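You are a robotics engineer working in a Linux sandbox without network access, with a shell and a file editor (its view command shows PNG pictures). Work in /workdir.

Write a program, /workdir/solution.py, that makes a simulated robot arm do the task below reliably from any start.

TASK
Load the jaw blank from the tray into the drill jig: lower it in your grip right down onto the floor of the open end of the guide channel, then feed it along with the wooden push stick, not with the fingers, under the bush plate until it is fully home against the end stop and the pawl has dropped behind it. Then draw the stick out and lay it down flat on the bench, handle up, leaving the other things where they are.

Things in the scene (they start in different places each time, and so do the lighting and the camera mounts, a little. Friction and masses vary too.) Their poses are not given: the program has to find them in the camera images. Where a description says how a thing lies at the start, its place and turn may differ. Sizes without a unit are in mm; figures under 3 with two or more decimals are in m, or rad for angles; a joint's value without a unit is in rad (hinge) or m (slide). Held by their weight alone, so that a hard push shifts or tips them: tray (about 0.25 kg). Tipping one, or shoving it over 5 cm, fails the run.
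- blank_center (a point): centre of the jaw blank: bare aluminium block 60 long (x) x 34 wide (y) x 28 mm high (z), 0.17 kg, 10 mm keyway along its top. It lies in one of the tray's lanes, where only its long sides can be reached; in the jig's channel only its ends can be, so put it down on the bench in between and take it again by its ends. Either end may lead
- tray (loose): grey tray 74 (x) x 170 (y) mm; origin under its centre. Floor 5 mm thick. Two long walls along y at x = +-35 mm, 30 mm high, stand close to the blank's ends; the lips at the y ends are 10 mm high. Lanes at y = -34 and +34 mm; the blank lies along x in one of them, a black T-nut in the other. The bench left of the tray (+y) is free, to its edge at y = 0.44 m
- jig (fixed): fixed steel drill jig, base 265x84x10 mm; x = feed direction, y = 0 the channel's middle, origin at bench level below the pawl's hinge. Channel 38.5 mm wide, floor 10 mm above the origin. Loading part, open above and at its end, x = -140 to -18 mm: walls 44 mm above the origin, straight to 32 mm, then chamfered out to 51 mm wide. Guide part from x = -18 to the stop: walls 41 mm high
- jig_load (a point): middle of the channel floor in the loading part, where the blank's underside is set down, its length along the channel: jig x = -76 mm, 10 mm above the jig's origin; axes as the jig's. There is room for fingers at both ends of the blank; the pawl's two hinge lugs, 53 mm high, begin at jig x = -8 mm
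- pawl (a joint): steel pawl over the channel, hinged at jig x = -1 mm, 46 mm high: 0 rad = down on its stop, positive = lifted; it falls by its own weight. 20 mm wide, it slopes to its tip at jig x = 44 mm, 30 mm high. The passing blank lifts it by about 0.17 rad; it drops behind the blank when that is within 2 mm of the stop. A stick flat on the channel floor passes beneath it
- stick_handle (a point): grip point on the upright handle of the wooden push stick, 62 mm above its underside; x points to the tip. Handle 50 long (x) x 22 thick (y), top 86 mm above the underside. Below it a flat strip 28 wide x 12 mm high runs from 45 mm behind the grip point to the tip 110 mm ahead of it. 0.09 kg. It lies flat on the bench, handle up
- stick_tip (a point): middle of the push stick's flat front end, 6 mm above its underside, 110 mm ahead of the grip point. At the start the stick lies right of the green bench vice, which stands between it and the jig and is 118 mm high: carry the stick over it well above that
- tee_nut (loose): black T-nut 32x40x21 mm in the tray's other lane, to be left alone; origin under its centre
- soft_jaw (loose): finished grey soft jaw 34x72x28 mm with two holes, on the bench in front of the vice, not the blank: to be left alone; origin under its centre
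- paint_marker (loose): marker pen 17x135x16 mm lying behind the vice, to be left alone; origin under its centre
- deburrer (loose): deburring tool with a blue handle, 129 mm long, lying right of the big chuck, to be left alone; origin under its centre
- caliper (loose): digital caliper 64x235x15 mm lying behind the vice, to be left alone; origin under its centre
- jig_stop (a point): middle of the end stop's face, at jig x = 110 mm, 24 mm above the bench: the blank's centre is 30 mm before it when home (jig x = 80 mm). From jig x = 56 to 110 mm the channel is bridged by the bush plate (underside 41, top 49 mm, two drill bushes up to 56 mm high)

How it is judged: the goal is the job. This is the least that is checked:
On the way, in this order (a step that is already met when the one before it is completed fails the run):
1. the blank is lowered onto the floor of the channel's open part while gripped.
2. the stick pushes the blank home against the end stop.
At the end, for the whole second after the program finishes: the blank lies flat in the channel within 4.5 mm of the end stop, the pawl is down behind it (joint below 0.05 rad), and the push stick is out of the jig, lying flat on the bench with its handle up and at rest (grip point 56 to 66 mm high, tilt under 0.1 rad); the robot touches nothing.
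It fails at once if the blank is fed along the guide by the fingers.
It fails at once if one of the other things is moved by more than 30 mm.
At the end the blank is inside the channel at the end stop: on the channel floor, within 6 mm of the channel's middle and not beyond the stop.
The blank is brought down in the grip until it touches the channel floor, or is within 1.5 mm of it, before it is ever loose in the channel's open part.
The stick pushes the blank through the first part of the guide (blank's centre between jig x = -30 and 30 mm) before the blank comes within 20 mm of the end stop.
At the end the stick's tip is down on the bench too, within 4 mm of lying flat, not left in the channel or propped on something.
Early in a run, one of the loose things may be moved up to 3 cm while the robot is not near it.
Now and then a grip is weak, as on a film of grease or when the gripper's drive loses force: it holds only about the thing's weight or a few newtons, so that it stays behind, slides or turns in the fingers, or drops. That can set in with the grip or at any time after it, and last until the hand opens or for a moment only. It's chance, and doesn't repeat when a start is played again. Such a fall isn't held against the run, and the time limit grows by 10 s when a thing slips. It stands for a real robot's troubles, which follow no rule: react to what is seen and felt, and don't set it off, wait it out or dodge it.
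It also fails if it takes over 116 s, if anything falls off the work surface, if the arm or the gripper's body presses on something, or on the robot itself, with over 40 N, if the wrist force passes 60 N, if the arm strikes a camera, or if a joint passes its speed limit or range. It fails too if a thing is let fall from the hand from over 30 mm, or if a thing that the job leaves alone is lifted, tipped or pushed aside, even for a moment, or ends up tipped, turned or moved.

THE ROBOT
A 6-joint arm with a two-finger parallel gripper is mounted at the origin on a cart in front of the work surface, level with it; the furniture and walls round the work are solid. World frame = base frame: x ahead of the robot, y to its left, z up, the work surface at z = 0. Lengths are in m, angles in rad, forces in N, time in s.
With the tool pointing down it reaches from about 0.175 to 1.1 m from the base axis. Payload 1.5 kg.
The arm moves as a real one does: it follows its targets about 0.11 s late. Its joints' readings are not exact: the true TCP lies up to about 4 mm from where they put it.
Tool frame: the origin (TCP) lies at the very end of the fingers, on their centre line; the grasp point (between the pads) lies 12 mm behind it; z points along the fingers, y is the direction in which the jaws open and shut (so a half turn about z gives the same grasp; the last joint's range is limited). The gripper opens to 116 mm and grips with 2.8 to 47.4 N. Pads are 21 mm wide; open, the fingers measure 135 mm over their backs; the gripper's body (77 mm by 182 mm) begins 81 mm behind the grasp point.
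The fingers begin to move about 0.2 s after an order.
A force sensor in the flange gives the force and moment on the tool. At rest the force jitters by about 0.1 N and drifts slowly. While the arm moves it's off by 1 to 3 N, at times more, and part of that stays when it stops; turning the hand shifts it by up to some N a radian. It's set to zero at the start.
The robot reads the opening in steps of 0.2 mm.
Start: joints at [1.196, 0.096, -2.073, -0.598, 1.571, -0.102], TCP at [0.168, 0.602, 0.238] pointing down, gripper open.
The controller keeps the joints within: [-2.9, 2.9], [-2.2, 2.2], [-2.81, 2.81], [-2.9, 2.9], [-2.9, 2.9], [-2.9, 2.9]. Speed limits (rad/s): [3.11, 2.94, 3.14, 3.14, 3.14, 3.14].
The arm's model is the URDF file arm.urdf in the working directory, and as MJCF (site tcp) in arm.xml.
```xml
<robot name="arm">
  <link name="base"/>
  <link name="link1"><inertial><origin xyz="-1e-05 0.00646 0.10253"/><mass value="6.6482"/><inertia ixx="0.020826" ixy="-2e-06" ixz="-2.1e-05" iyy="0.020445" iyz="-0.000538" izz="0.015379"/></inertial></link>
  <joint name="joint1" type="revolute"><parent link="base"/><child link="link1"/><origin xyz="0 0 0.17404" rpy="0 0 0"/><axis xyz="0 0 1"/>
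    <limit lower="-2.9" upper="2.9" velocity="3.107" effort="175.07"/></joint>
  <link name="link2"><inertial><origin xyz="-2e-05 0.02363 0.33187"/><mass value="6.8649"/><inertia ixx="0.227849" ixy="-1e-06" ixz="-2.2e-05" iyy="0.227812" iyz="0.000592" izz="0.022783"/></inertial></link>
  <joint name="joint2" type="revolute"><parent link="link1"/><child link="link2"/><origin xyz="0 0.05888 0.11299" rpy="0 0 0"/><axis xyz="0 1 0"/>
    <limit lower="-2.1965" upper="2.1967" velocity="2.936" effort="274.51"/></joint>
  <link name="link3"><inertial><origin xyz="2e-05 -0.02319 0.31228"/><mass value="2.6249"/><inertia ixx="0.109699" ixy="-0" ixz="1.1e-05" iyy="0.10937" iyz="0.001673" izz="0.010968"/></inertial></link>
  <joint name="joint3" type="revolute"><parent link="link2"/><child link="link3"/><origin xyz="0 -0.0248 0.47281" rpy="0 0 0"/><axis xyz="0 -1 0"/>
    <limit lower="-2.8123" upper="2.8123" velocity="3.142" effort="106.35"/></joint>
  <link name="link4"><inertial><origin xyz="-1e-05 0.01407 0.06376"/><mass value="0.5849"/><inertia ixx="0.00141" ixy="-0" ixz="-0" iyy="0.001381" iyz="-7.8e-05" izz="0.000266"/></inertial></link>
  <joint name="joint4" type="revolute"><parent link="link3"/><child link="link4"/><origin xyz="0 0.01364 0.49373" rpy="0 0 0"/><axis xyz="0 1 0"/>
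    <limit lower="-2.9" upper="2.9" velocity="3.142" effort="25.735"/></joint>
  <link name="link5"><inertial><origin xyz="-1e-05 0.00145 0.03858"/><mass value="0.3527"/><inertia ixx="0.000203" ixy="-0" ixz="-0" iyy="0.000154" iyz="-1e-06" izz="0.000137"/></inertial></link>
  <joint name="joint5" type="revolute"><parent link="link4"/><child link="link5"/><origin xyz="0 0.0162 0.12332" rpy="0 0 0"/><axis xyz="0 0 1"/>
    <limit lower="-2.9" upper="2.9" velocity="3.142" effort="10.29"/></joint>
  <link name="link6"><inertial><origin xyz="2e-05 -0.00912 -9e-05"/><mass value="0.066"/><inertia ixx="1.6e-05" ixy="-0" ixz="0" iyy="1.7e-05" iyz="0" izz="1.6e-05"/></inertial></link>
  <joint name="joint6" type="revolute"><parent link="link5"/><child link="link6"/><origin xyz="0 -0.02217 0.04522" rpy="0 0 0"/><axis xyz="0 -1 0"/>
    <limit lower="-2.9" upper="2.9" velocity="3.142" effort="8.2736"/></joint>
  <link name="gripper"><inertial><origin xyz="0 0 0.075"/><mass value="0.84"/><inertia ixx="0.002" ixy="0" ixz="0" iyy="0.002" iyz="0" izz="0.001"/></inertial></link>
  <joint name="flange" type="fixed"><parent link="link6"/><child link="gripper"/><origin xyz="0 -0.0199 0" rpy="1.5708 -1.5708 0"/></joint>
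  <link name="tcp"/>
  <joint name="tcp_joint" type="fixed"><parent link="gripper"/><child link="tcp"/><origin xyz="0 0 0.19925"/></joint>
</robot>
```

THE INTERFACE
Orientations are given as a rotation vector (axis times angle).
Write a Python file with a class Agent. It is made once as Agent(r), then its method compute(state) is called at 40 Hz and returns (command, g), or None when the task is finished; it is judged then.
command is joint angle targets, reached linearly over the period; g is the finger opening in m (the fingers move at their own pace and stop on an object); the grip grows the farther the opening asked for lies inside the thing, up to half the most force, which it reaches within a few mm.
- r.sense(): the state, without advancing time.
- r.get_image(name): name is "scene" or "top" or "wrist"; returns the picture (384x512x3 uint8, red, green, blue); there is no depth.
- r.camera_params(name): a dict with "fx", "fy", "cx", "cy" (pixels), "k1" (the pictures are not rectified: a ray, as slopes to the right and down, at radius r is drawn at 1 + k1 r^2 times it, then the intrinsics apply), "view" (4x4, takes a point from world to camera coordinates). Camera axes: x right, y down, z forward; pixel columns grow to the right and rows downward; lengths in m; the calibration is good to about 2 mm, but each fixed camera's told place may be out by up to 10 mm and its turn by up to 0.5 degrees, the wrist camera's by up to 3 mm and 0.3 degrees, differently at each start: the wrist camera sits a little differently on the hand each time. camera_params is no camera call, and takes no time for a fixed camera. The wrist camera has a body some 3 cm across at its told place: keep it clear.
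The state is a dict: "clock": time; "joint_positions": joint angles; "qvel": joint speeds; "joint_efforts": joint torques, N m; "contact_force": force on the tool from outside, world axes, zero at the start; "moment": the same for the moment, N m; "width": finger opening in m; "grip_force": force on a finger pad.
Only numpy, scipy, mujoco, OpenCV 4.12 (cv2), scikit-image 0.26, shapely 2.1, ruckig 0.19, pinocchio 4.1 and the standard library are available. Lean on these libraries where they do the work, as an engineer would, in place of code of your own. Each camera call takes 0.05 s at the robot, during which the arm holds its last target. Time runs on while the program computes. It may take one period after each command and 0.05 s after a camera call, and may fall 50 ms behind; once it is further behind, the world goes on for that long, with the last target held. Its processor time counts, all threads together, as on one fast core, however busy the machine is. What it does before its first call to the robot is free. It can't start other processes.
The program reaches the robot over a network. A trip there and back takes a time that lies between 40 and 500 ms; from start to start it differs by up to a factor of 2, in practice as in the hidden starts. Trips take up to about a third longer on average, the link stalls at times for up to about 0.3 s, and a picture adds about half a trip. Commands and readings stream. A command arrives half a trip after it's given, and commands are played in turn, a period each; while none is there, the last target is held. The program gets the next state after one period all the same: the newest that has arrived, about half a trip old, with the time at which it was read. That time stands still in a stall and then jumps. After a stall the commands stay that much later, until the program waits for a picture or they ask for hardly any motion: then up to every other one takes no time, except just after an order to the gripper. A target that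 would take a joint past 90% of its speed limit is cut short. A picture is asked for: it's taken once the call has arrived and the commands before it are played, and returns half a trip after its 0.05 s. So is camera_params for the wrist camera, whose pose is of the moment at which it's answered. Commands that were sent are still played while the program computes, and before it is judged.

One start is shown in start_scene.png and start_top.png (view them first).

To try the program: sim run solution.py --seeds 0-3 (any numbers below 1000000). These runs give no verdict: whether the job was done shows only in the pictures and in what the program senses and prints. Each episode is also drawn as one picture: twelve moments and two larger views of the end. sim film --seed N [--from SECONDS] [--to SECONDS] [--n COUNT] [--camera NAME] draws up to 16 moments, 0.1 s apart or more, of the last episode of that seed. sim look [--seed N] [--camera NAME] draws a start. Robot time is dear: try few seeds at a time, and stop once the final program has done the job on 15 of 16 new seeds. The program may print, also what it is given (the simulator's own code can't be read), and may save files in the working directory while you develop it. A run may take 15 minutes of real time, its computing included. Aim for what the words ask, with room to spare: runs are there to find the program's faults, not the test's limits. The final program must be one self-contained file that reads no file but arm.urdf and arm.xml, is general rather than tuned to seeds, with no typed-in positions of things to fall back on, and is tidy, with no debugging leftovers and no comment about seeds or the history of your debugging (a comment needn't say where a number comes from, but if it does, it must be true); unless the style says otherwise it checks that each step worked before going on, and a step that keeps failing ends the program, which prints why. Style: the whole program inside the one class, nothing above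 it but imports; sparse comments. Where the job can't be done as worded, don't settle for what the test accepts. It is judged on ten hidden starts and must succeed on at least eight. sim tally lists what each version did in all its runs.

View /workdir/start_scene.png

View /workdir/start_top.png

```bash
cd /workdir; ls -la; cat arm.xml; sim --help; nproc; which python python3; python3 -V
```

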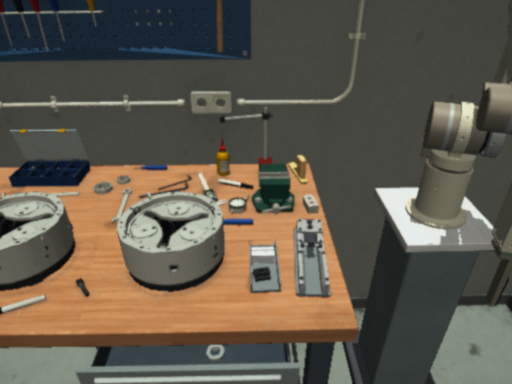

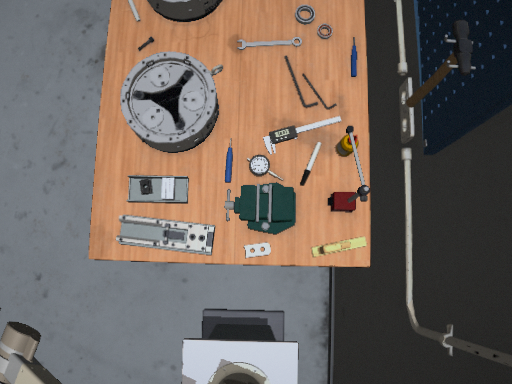

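```text
total 560
drwxr-xr-x  3 agent agent   4096 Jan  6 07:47 .
drwxr-xr-x 23 root  root    4096 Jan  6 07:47 ..
-rw-r--r--  1 agent agent   3054 Jan  1  1970 arm.urdf
-rw-r--r--  1 agent agent   2090 Jan  1  1970 arm.xml
drwxr-xr-x  2 agent agent   4096 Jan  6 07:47 pics
-rw-r--r--  1 agent agent 266051 Jan  1  1970 start_scene.png
-rw-r--r--  1 agent agent 285680 Jan  1  1970 start_top.png
<mujoco model="arm">
  <compiler angle="radian" eulerseq="XYZ"/>
  <worldbody>
    <body name="link1" pos="0 0 0.17404" euler="0 0 0">
      <joint name="joint1" axis="0 0 1" range="-2.9 2.9" armature="6.71"/>
      <inertial pos="-1e-05 0.00646 0.10253" mass="6.6482" fullinertia="0.020826 0.020445 0.015379 -2e-06 -2.1e-05 -0.000538"/>
      <body name="link2" pos="0 0.05888 0.11299" euler="0 0 0">
        <joint name="joint2" axis="0 1 0" range="-2.1965 2.1967" armature="11.4"/>
        <inertial pos="-2e-05 0.02363 0.33187" mass="6.8649" fullinertia="0.227849 0.227812 0.022783 -1e-06 -2.2e-05 0.000592"/>
        <body name="link3" pos="0 -0.0248 0.47281" euler="0 0 0">
          <joint name="joint3" axis="0 -1 0" range="-2.8123 2.8123" armature="3.74"/>
          <inertial pos="2e-05 -0.02319 0.31228" mass="2.6249" fullinertia="0.109699 0.10937 0.010968 -0 1.1e-05 0.001673"/>
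          <body name="link4" pos="0 0.01364 0.49373" euler="0 0 0">
            <joint name="joint4" axis="0 1 0" range="-2.9 2.9" armature="0.238"/>
            <inertial pos="-1e-05 0.01407 0.06376" mass="0.5849" fullinertia="0.00141 0.001381 0.000266 -0 -0 -7.8e-05"/>
            <body name="link5" pos="0 0.0162 0.12332" euler="0 0 0">
              <joint name="joint5" axis="0 0 1" range="-2.9 2.9" armature="0.034"/>
              <inertial pos="-1e-05 0.00145 0.03858" mass="0.3527" fullinertia="0.000203 0.000154 0.000137 -0 -0 -1e-06"/>
              <body name="link6" pos="0 -0.02217 0.04522" euler="0 0 0">
                <joint name="joint6" axis="0 -1 0" range="-2.9 2.9" armature="0.0198"/>
                <inertial pos="2e-05 -0.00912 -9e-05" mass="0.066" fullinertia="1.6e-05 1.7e-05 1.6e-05 -0 0 0"/>
                <body name="gripper" pos="0 -0.0199 0" euler="1.5708 -1.5708 0">
                  <inertial pos="0 0 0.075" mass="0.84" diaginertia="0.002 0.002 0.001"/>
                  <site name="tcp" pos="0 0 0.19925"/>
                </body>
              </body>
            </body>
          </body>
        </body>
      </body>
    </body>
  </worldbody>
</mujoco>usage: sim [-h] {run,look,film,tally} ...

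positional arguments:
  {run,look,film,tally}

options:
  -h, --help            show this help message and exit
4
/bin/python
/bin/python3
Python 3.13.15
```

```bash
cd /workdir; sim run --help; sim look --help; sim film --help; sim tally --help; ls pics; python -c "
import cv2
a=cv2.imread('start_top.png');print(a.shape)
cv2.imwrite('/tmp/a.png',cv2.resize(a[130:280,80:390],None,fx=4,fy=4,interpolation=cv2.INTER_CUBIC))
a=cv2.imread('start_scene.png')
cv2.imwrite('/tmp/b.png',cv2.resize(a[130:340,190:380],None,fx=5,fy=5,interpolation=cv2.INTER_CUBIC))
"; python -c "import matplotlib; print(matplotlib.__version__)"
```

View /tmp/a.png

View /tmp/b.png

```text
usage: sim run [-h] [--seeds SEEDS] [--film] program

positional arguments:
  program

options:
  -h, --help     show this help message and exit
  --seeds SEEDS
  --film
usage: sim look [-h] [--seed SEED] [--camera CAMERA]

options:
  -h, --help       show this help message and exit
  --seed SEED
  --camera CAMERA
usage: sim film [-h] [--seed SEED] [--from START] [--to STOP] [--n N]
                [--camera CAMERA]

options:
  -h, --help       show this help message and exit
  --seed SEED
  --from START
  --to STOP
  --n N
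  --camera CAMERA
usage: sim tally [-h] [program]

positional arguments:
  program

options:
  -h, --help  show this help message and exit
(384, 512, 3)
Traceback (most recent call last):
  File "<string>", line 1, in <module>
    import matplotlib; print(matplotlib.__version__)
    ^^^^^^^^^^^^^^^^^
ModuleNotFoundError: No module named 'matplotlib'
```

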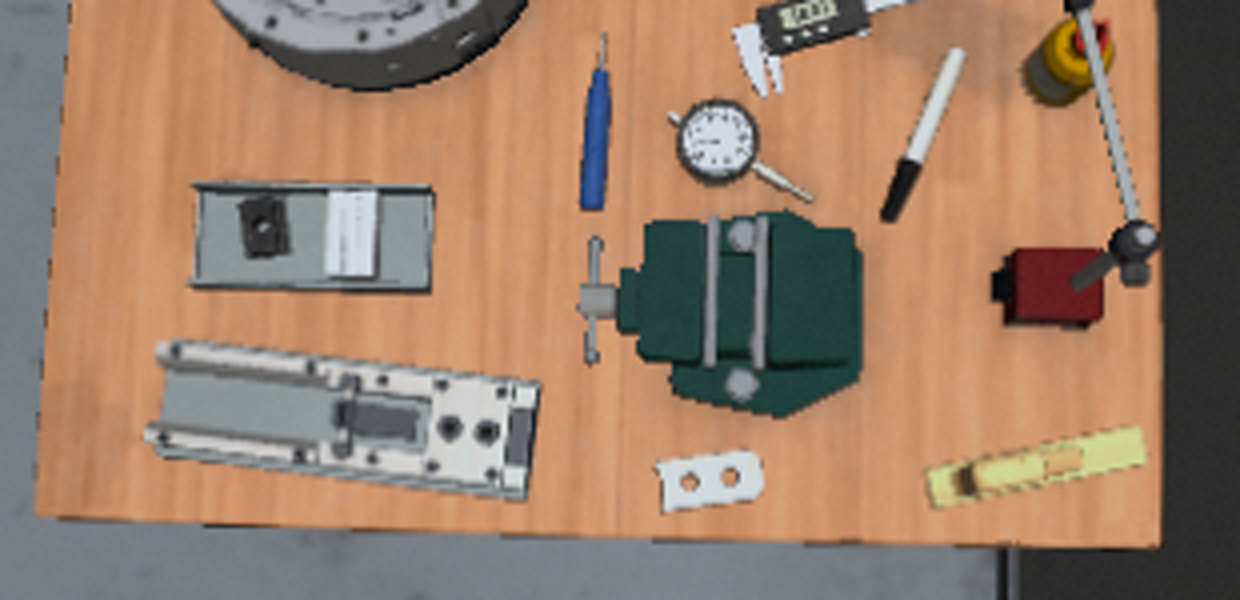

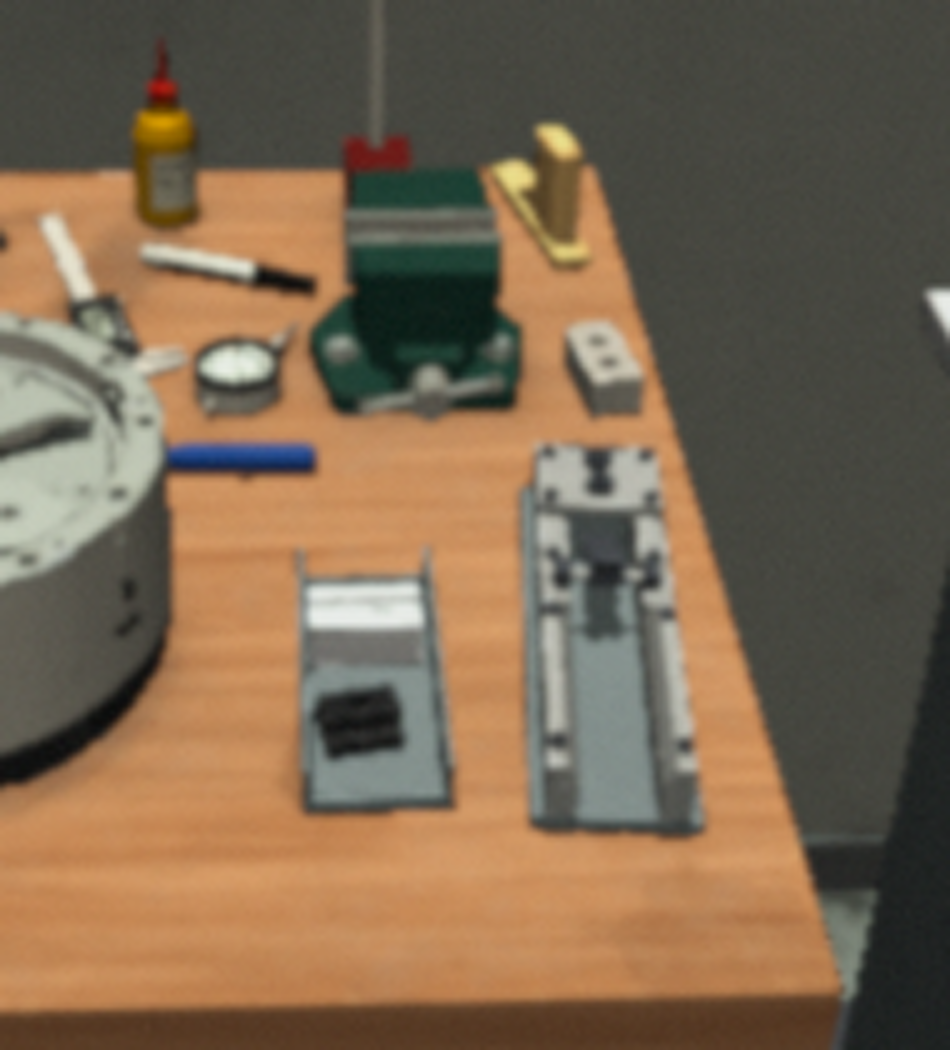

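```bash
cd /workdir; for s in 0 1 2 3 4 5 6 7; do sim look --seed $s --camera top; done; sim look --seed 0 --camera wrist; sim look --seed 0; ls pics
```

```text
picture: /workdir/pics/look_1.png
picture: /workdir/pics/look_2.png
picture: /workdir/pics/look_3.png
picture: /workdir/pics/look_4.png
picture: /workdir/pics/look_5.png
picture: /workdir/pics/look_6.png
picture: /workdir/pics/look_7.png
picture: /workdir/pics/look_8.png
picture: /workdir/pics/look_9.png
picture: /workdir/pics/look_10.png
look_1.png
look_10.png
look_2.png
look_3.png
look_4.png
look_5.png
look_6.png
look_7.png
look_8.png
look_9.png
```

```bash
cd /workdir; python -c "
import cv2,numpy as np
I=[cv2.imread(f'pics/look_{i}.png') for i in range(1,11)]
print([i.shape for i in I])
C=[cv2.resize(a[110:300,60:410],None,fx=2,fy=2,interpolation=cv2.INTER_CUBIC) for a in I[:8]]
cv2.imwrite('/tmp/a.png',np.vstack([np.hstack(C[i:i+2]) for i in range(0,8,2)]))
"
```

View /tmp/a.png

View /workdir/pics/look_9.png

```text
[(384, 512, 3), (384, 512, 3), (384, 512, 3), (384, 512, 3), (384, 512, 3), (384, 512, 3), (384, 512, 3), (384, 512, 3), (384, 512, 3), (384, 512, 3)]
```

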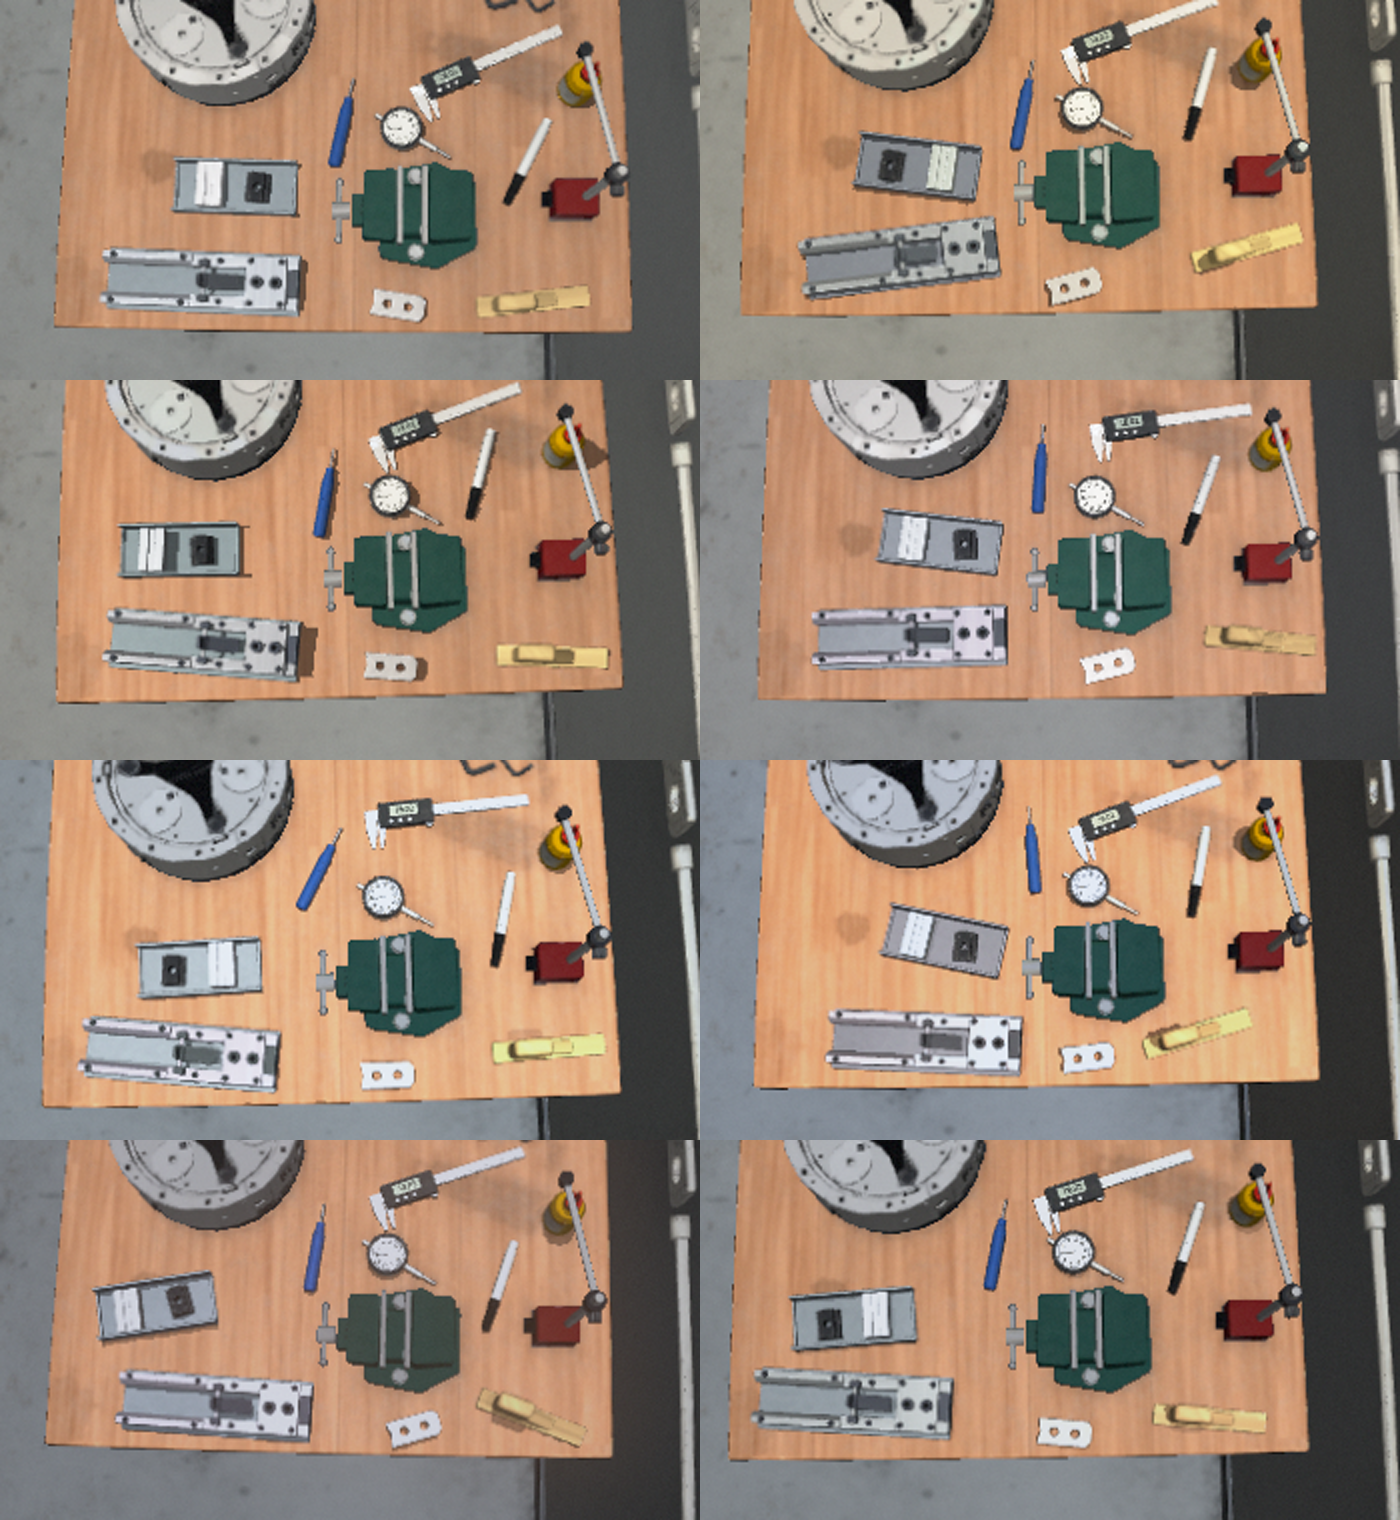

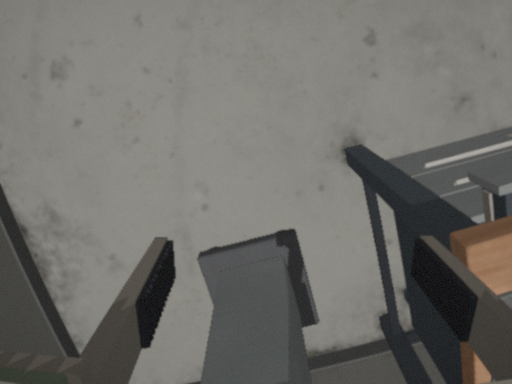

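```bash
mkdir -p /workdir/dev /workdir/data; cd /workdir; cat > dev/probe0.py <<'E'
import numpy as np, pickle, time
class Agent:
    def __init__(s,r):
        s.r=r; s.n=0
        st=r.sense(); print(st)
        D={}
        for c in ['top','scene','wrist']:
            t=r.sense()['clock']
            p=r.camera_params(c); t1=r.sense()['clock']; im=r.get_image(c); print(c,t,t1,r.sense()['clock'],p)
            D[c]=(im,p)
        D['st']=st
        pickle.dump(D,open('data/p0.pkl','wb'))
        s.q=np.array(st['joint_positions'])
    def compute(s,st):
        s.n+=1
        print(s.n,st['clock'],np.round(st['joint_positions'],5),np.round(st['contact_force'],2),st['width'],st['grip_force'])
        if s.n>12: return None
        return s.q,0.116
E
sim run dev/probe0.py --seeds 0; ls data pics
```

```text
seed 0: ran (2.6 s)
  peaks (forces smoothed over 0.04 s; joint_speed as a share of its limit): {'wrist_N': 0.02, 'joint_speed': 0.0}
  printed:
    {'clock': 0.0, 'joint_positions': array([ 1.19649851,  0.09601123, -2.07383315, -0.59747513,  1.57079943,
           -0.10250396]), 'qvel': array([ 0.00152914, -0.00085513, -0.0032592 , -0.00012118, -0.0021483 ,
           -0.0003025 ]), 'joint_efforts': array([-3.27370637e-04, -2.03946326e+01,  1.64222778e+01, -2.37101880e+00,
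            4.22279986e-04,  1.34441681e-03]), 'contact_force': array([0., 0., 0.]), 'moment': array([-4.44335531e-05, -6.25194288e-04,  3.78186527e-04]), 'grip_force': 0.0, 'width': 0.115937}
    top 0.0 0.0 0.1917 {'fx': 496.7623535500754, 'fy': 496.7623535500754, 'cx': 248.43199569997057, 'cy': 191.34870369067693, 'k1': -0.1806397808434218, 'view': array([[-2.53383117e-04, -9.99997964e-01,  2.00176956e-03,
            -8.19064000e-03],
           [-9.83570474e-01, -1.12148614e-04, -1.80524544e-01,
             5.88717399e-01],
           [ 1.80524401e-01, -2.01462331e-03, -9.83568443e-01,
             1.27645575e+00],
           [ 0.00000000e+00,  0.00000000e+00,  0.00000000e+00,
             1.00000000e+00]])}
    scene 0.1917 0.1917 0.45 {'fx': 369.3621254218851, 'fy': 369.3621254218851, 'cx': 259.0874857866854, 'cy': 194.9397681556188, 'k1': -0.020420213095156396, 'view': array([[-0.9981128 ,  0.05893058, -0.01726336,  0.55015724],
           [ 0.04471026,  0.50470514, -0.86213323,  0.04938281],
           [-0.04209311, -0.86127807, -0.50638746,  1.16944107],
           [ 0.        ,  0.        ,  0.        ,  1.        ]])}
    wrist 0.45 0.5917 0.85 {'fx': 408.13247771928116, 'fy': 408.13247771928116, 'cx': 255.34478967313876, 'cy': 190.15271774292904, 'k1': -0.1491200784380125, 'view': array([[ 9.63593284e-01, -2.67372115e-01, -3.66325457e-04,
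             1.73746319e-02],
           [-2.56486840e-01, -9.24748621e-01,  2.81166301e-01,
             5.63499224e-01],
           [-7.55147876e-02, -2.70836002e-01, -9.59658990e-01,
             6.00059129e-01],
           [ 0.00000000e+00,  0.00000000e+00,  0.00000000e+00,
             1.00000000e+00]])}
    1 0.85 [ 1.1965   0.09601 -2.07384 -0.59748  1.5708  -0.1025 ] [-0.02 -0.05  0.05] 0.115937 0.0
    2 0.8667 [ 1.1965   0.09601 -2.07384 -0.59748  1.5708  -0.1025 ] [ 0.01 -0.02 -0.16] 0.115937 0.0
    3 0.9 [ 1.1965   0.09601 -2.07384 -0.59748  1.5708  -0.1025 ] [0.   0.01 0.12] 0.115937 0.0
    4 0.925 [ 1.1965   0.09601 -2.07384 -0.59747  1.5708  -0.1025 ] [ 0.    0.03 -0.06] 0.115937 0.0
    5 0.9417 [ 1.1965   0.09601 -2.07384 -0.59748  1.5708  -0.1025 ] [-0.09 -0.29  0.07] 0.115937 0.0
    6 0.975 [ 1.1965   0.09601 -2.07384 -0.59748  1.5708  -0.1025 ] [ 0.08  0.05 -0.06] 0.115937 0.0
    7 1.0 [ 1.1965   0.09601 -2.07384 -0.59747  1.5708  -0.1025 ] [ 0.02 -0.04 -0.08] 0.115937 0.0
    8 1.025 [ 1.1965   0.09601 -2.07384 -0.59748  1.5708  -0.1025 ] [ 0.3   0.07 -0.18] 0.115937 0.0
    9 1.05 [ 1.1965   0.09601 -2.07384 -0.59748  1.5708  -0.1025 ] [-0.09 -0.18 -0.06] 0.115937 0.0
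    10 1.075 [ 1.1965   0.09601 -2.07384 -0.59747  1.5708  -0.1025 ] [-0.15 -0.03  0.02] 0.115937 0.0
    11 1.0917 [ 1.1965   0.09601 -2.07383 -0.59747  1.5708  -0.1025 ] [0.07 0.13 0.07] 0.115937 0.0
    12 1.125 [ 1.1965   0.09601 -2.07383 -0.59747  1.5708  -0.1025 ] [-0.07 -0.04 -0.01] 0.115937 0.0
    13 1.15 [ 1.1965   0.09601 -2.07384 -0.59747  1.5708  -0.1025 ] [ 0.04 -0.   -0.06] 0.115937 0.0
seed 0 drawn, picture: /workdir/pics/film_1_0.png
1 run
data:
p0.pkl

pics:
film_1_0.png
look_1.png
look_10.png
look_2.png
look_3.png
look_4.png
look_5.png
look_6.png
look_7.png
look_8.png
look_9.png
```

```bash
cd /workdir; cat > dev/common.py <<'E'
import numpy as np, cv2, pickle, mujoco
np.set_printoptions(precision=4,suppress=True,linewidth=160)
m=mujoco.MjModel.from_xml_path('/workdir/arm.xml'); d=mujoco.MjData(m)
def fk(q):
    d.qpos[:]=q; mujoco.mj_kinematics(m,d); T=np.eye(4); T[:3,:3]=d.site_xmat[0].reshape(3,3); T[:3,3]=d.site_xpos[0]; return T
def proj(c,P):
    P=np.asarray(P,float); X=P@c['view'][:3,:3].T+c['view'][:3,3]; u=X[...,:2]/X[...,2:]
    u=u*(1+c['k1']*(u**2).sum(-1,keepdims=True)); return u*[c['fx'],c['fy']]+[c['cx'],c['cy']]
def ortho(im,c,x0,x1,y0,y1,z,res):
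    xs=np.arange(x1,x0,-res); ys=np.arange(y1,y0,-res)
    X,Y=np.meshgrid(xs,ys,indexing='ij'); uv=proj(c,np.stack([X,Y,0*X+z],-1)).astype(np.float32)
    return cv2.remap(im,uv[...,0],uv[...,1],cv2.INTER_CUBIC)
E
python -c "
import sys;sys.path.insert(0,'dev')
from common import *
D=pickle.load(open('data/p0.pkl','rb'))
T=fk(D['st']['joint_positions']);print(T)
for c in ['top','scene','wrist']: print(np.linalg.inv(D[c][1]['view']))
print(np.linalg.inv(T)@np.linalg.inv(D['wrist'][1]['view']))
o=ortho(*D['top'],0.25,0.8,-0.5,0.5,0,0.001)[...,::-1].copy()
for x in np.arange(0.3,0.8,0.1):
  r=int((0.8-x)*1000);cv2.line(o,(0,r),(1000,r),(255,255,0),1);cv2.putText(o,'%.1f'%x,(0,r),0,0.5,(0,0,255))
for y in np.arange(-0.4,0.5,0.1):
  r=int((0.5-y)*1000);cv2.line(o,(r,0),(r,1000),(255,255,0),1);cv2.putText(o,'%.1f'%y,(r,12),0,0.5,(0,0,255))
cv2.imwrite('/tmp/a.png',o)
"
```

View /tmp/a.png

View /workdir/pics/film_1_0.png

```text
[[ 0.2685  0.9633 -0.0006  0.1676]
 [ 0.9633 -0.2685 -0.0015  0.6016]
 [-0.0016 -0.0002 -1.      0.2377]
 [ 0.      0.      0.      1.    ]]
[[-0.0003 -0.9836  0.1805  0.3486]
 [-1.     -0.0001 -0.002  -0.0056]
 [ 0.002  -0.1805 -0.9836  1.3618]
 [ 0.      0.      0.      1.    ]]
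[[-0.9981  0.0447 -0.0421  0.5961]
 [ 0.0589  0.5047 -0.8613  0.9499]
 [-0.0173 -0.8621 -0.5064  0.6443]
 [ 0.      0.      0.      1.    ]]
[[ 0.9636 -0.2565 -0.0755  0.1731]
 [-0.2674 -0.9247 -0.2708  0.6883]
 [-0.0004  0.2812 -0.9597  0.4174]
 [ 0.      0.      0.      1.    ]]
[[ 0.0011 -0.9601 -0.2797  0.0847]
 [ 1.      0.0011  0.0001 -0.018 ]
 [ 0.0002 -0.2797  0.9601 -0.1799]
 [ 0.      0.      0.      1.    ]]
```

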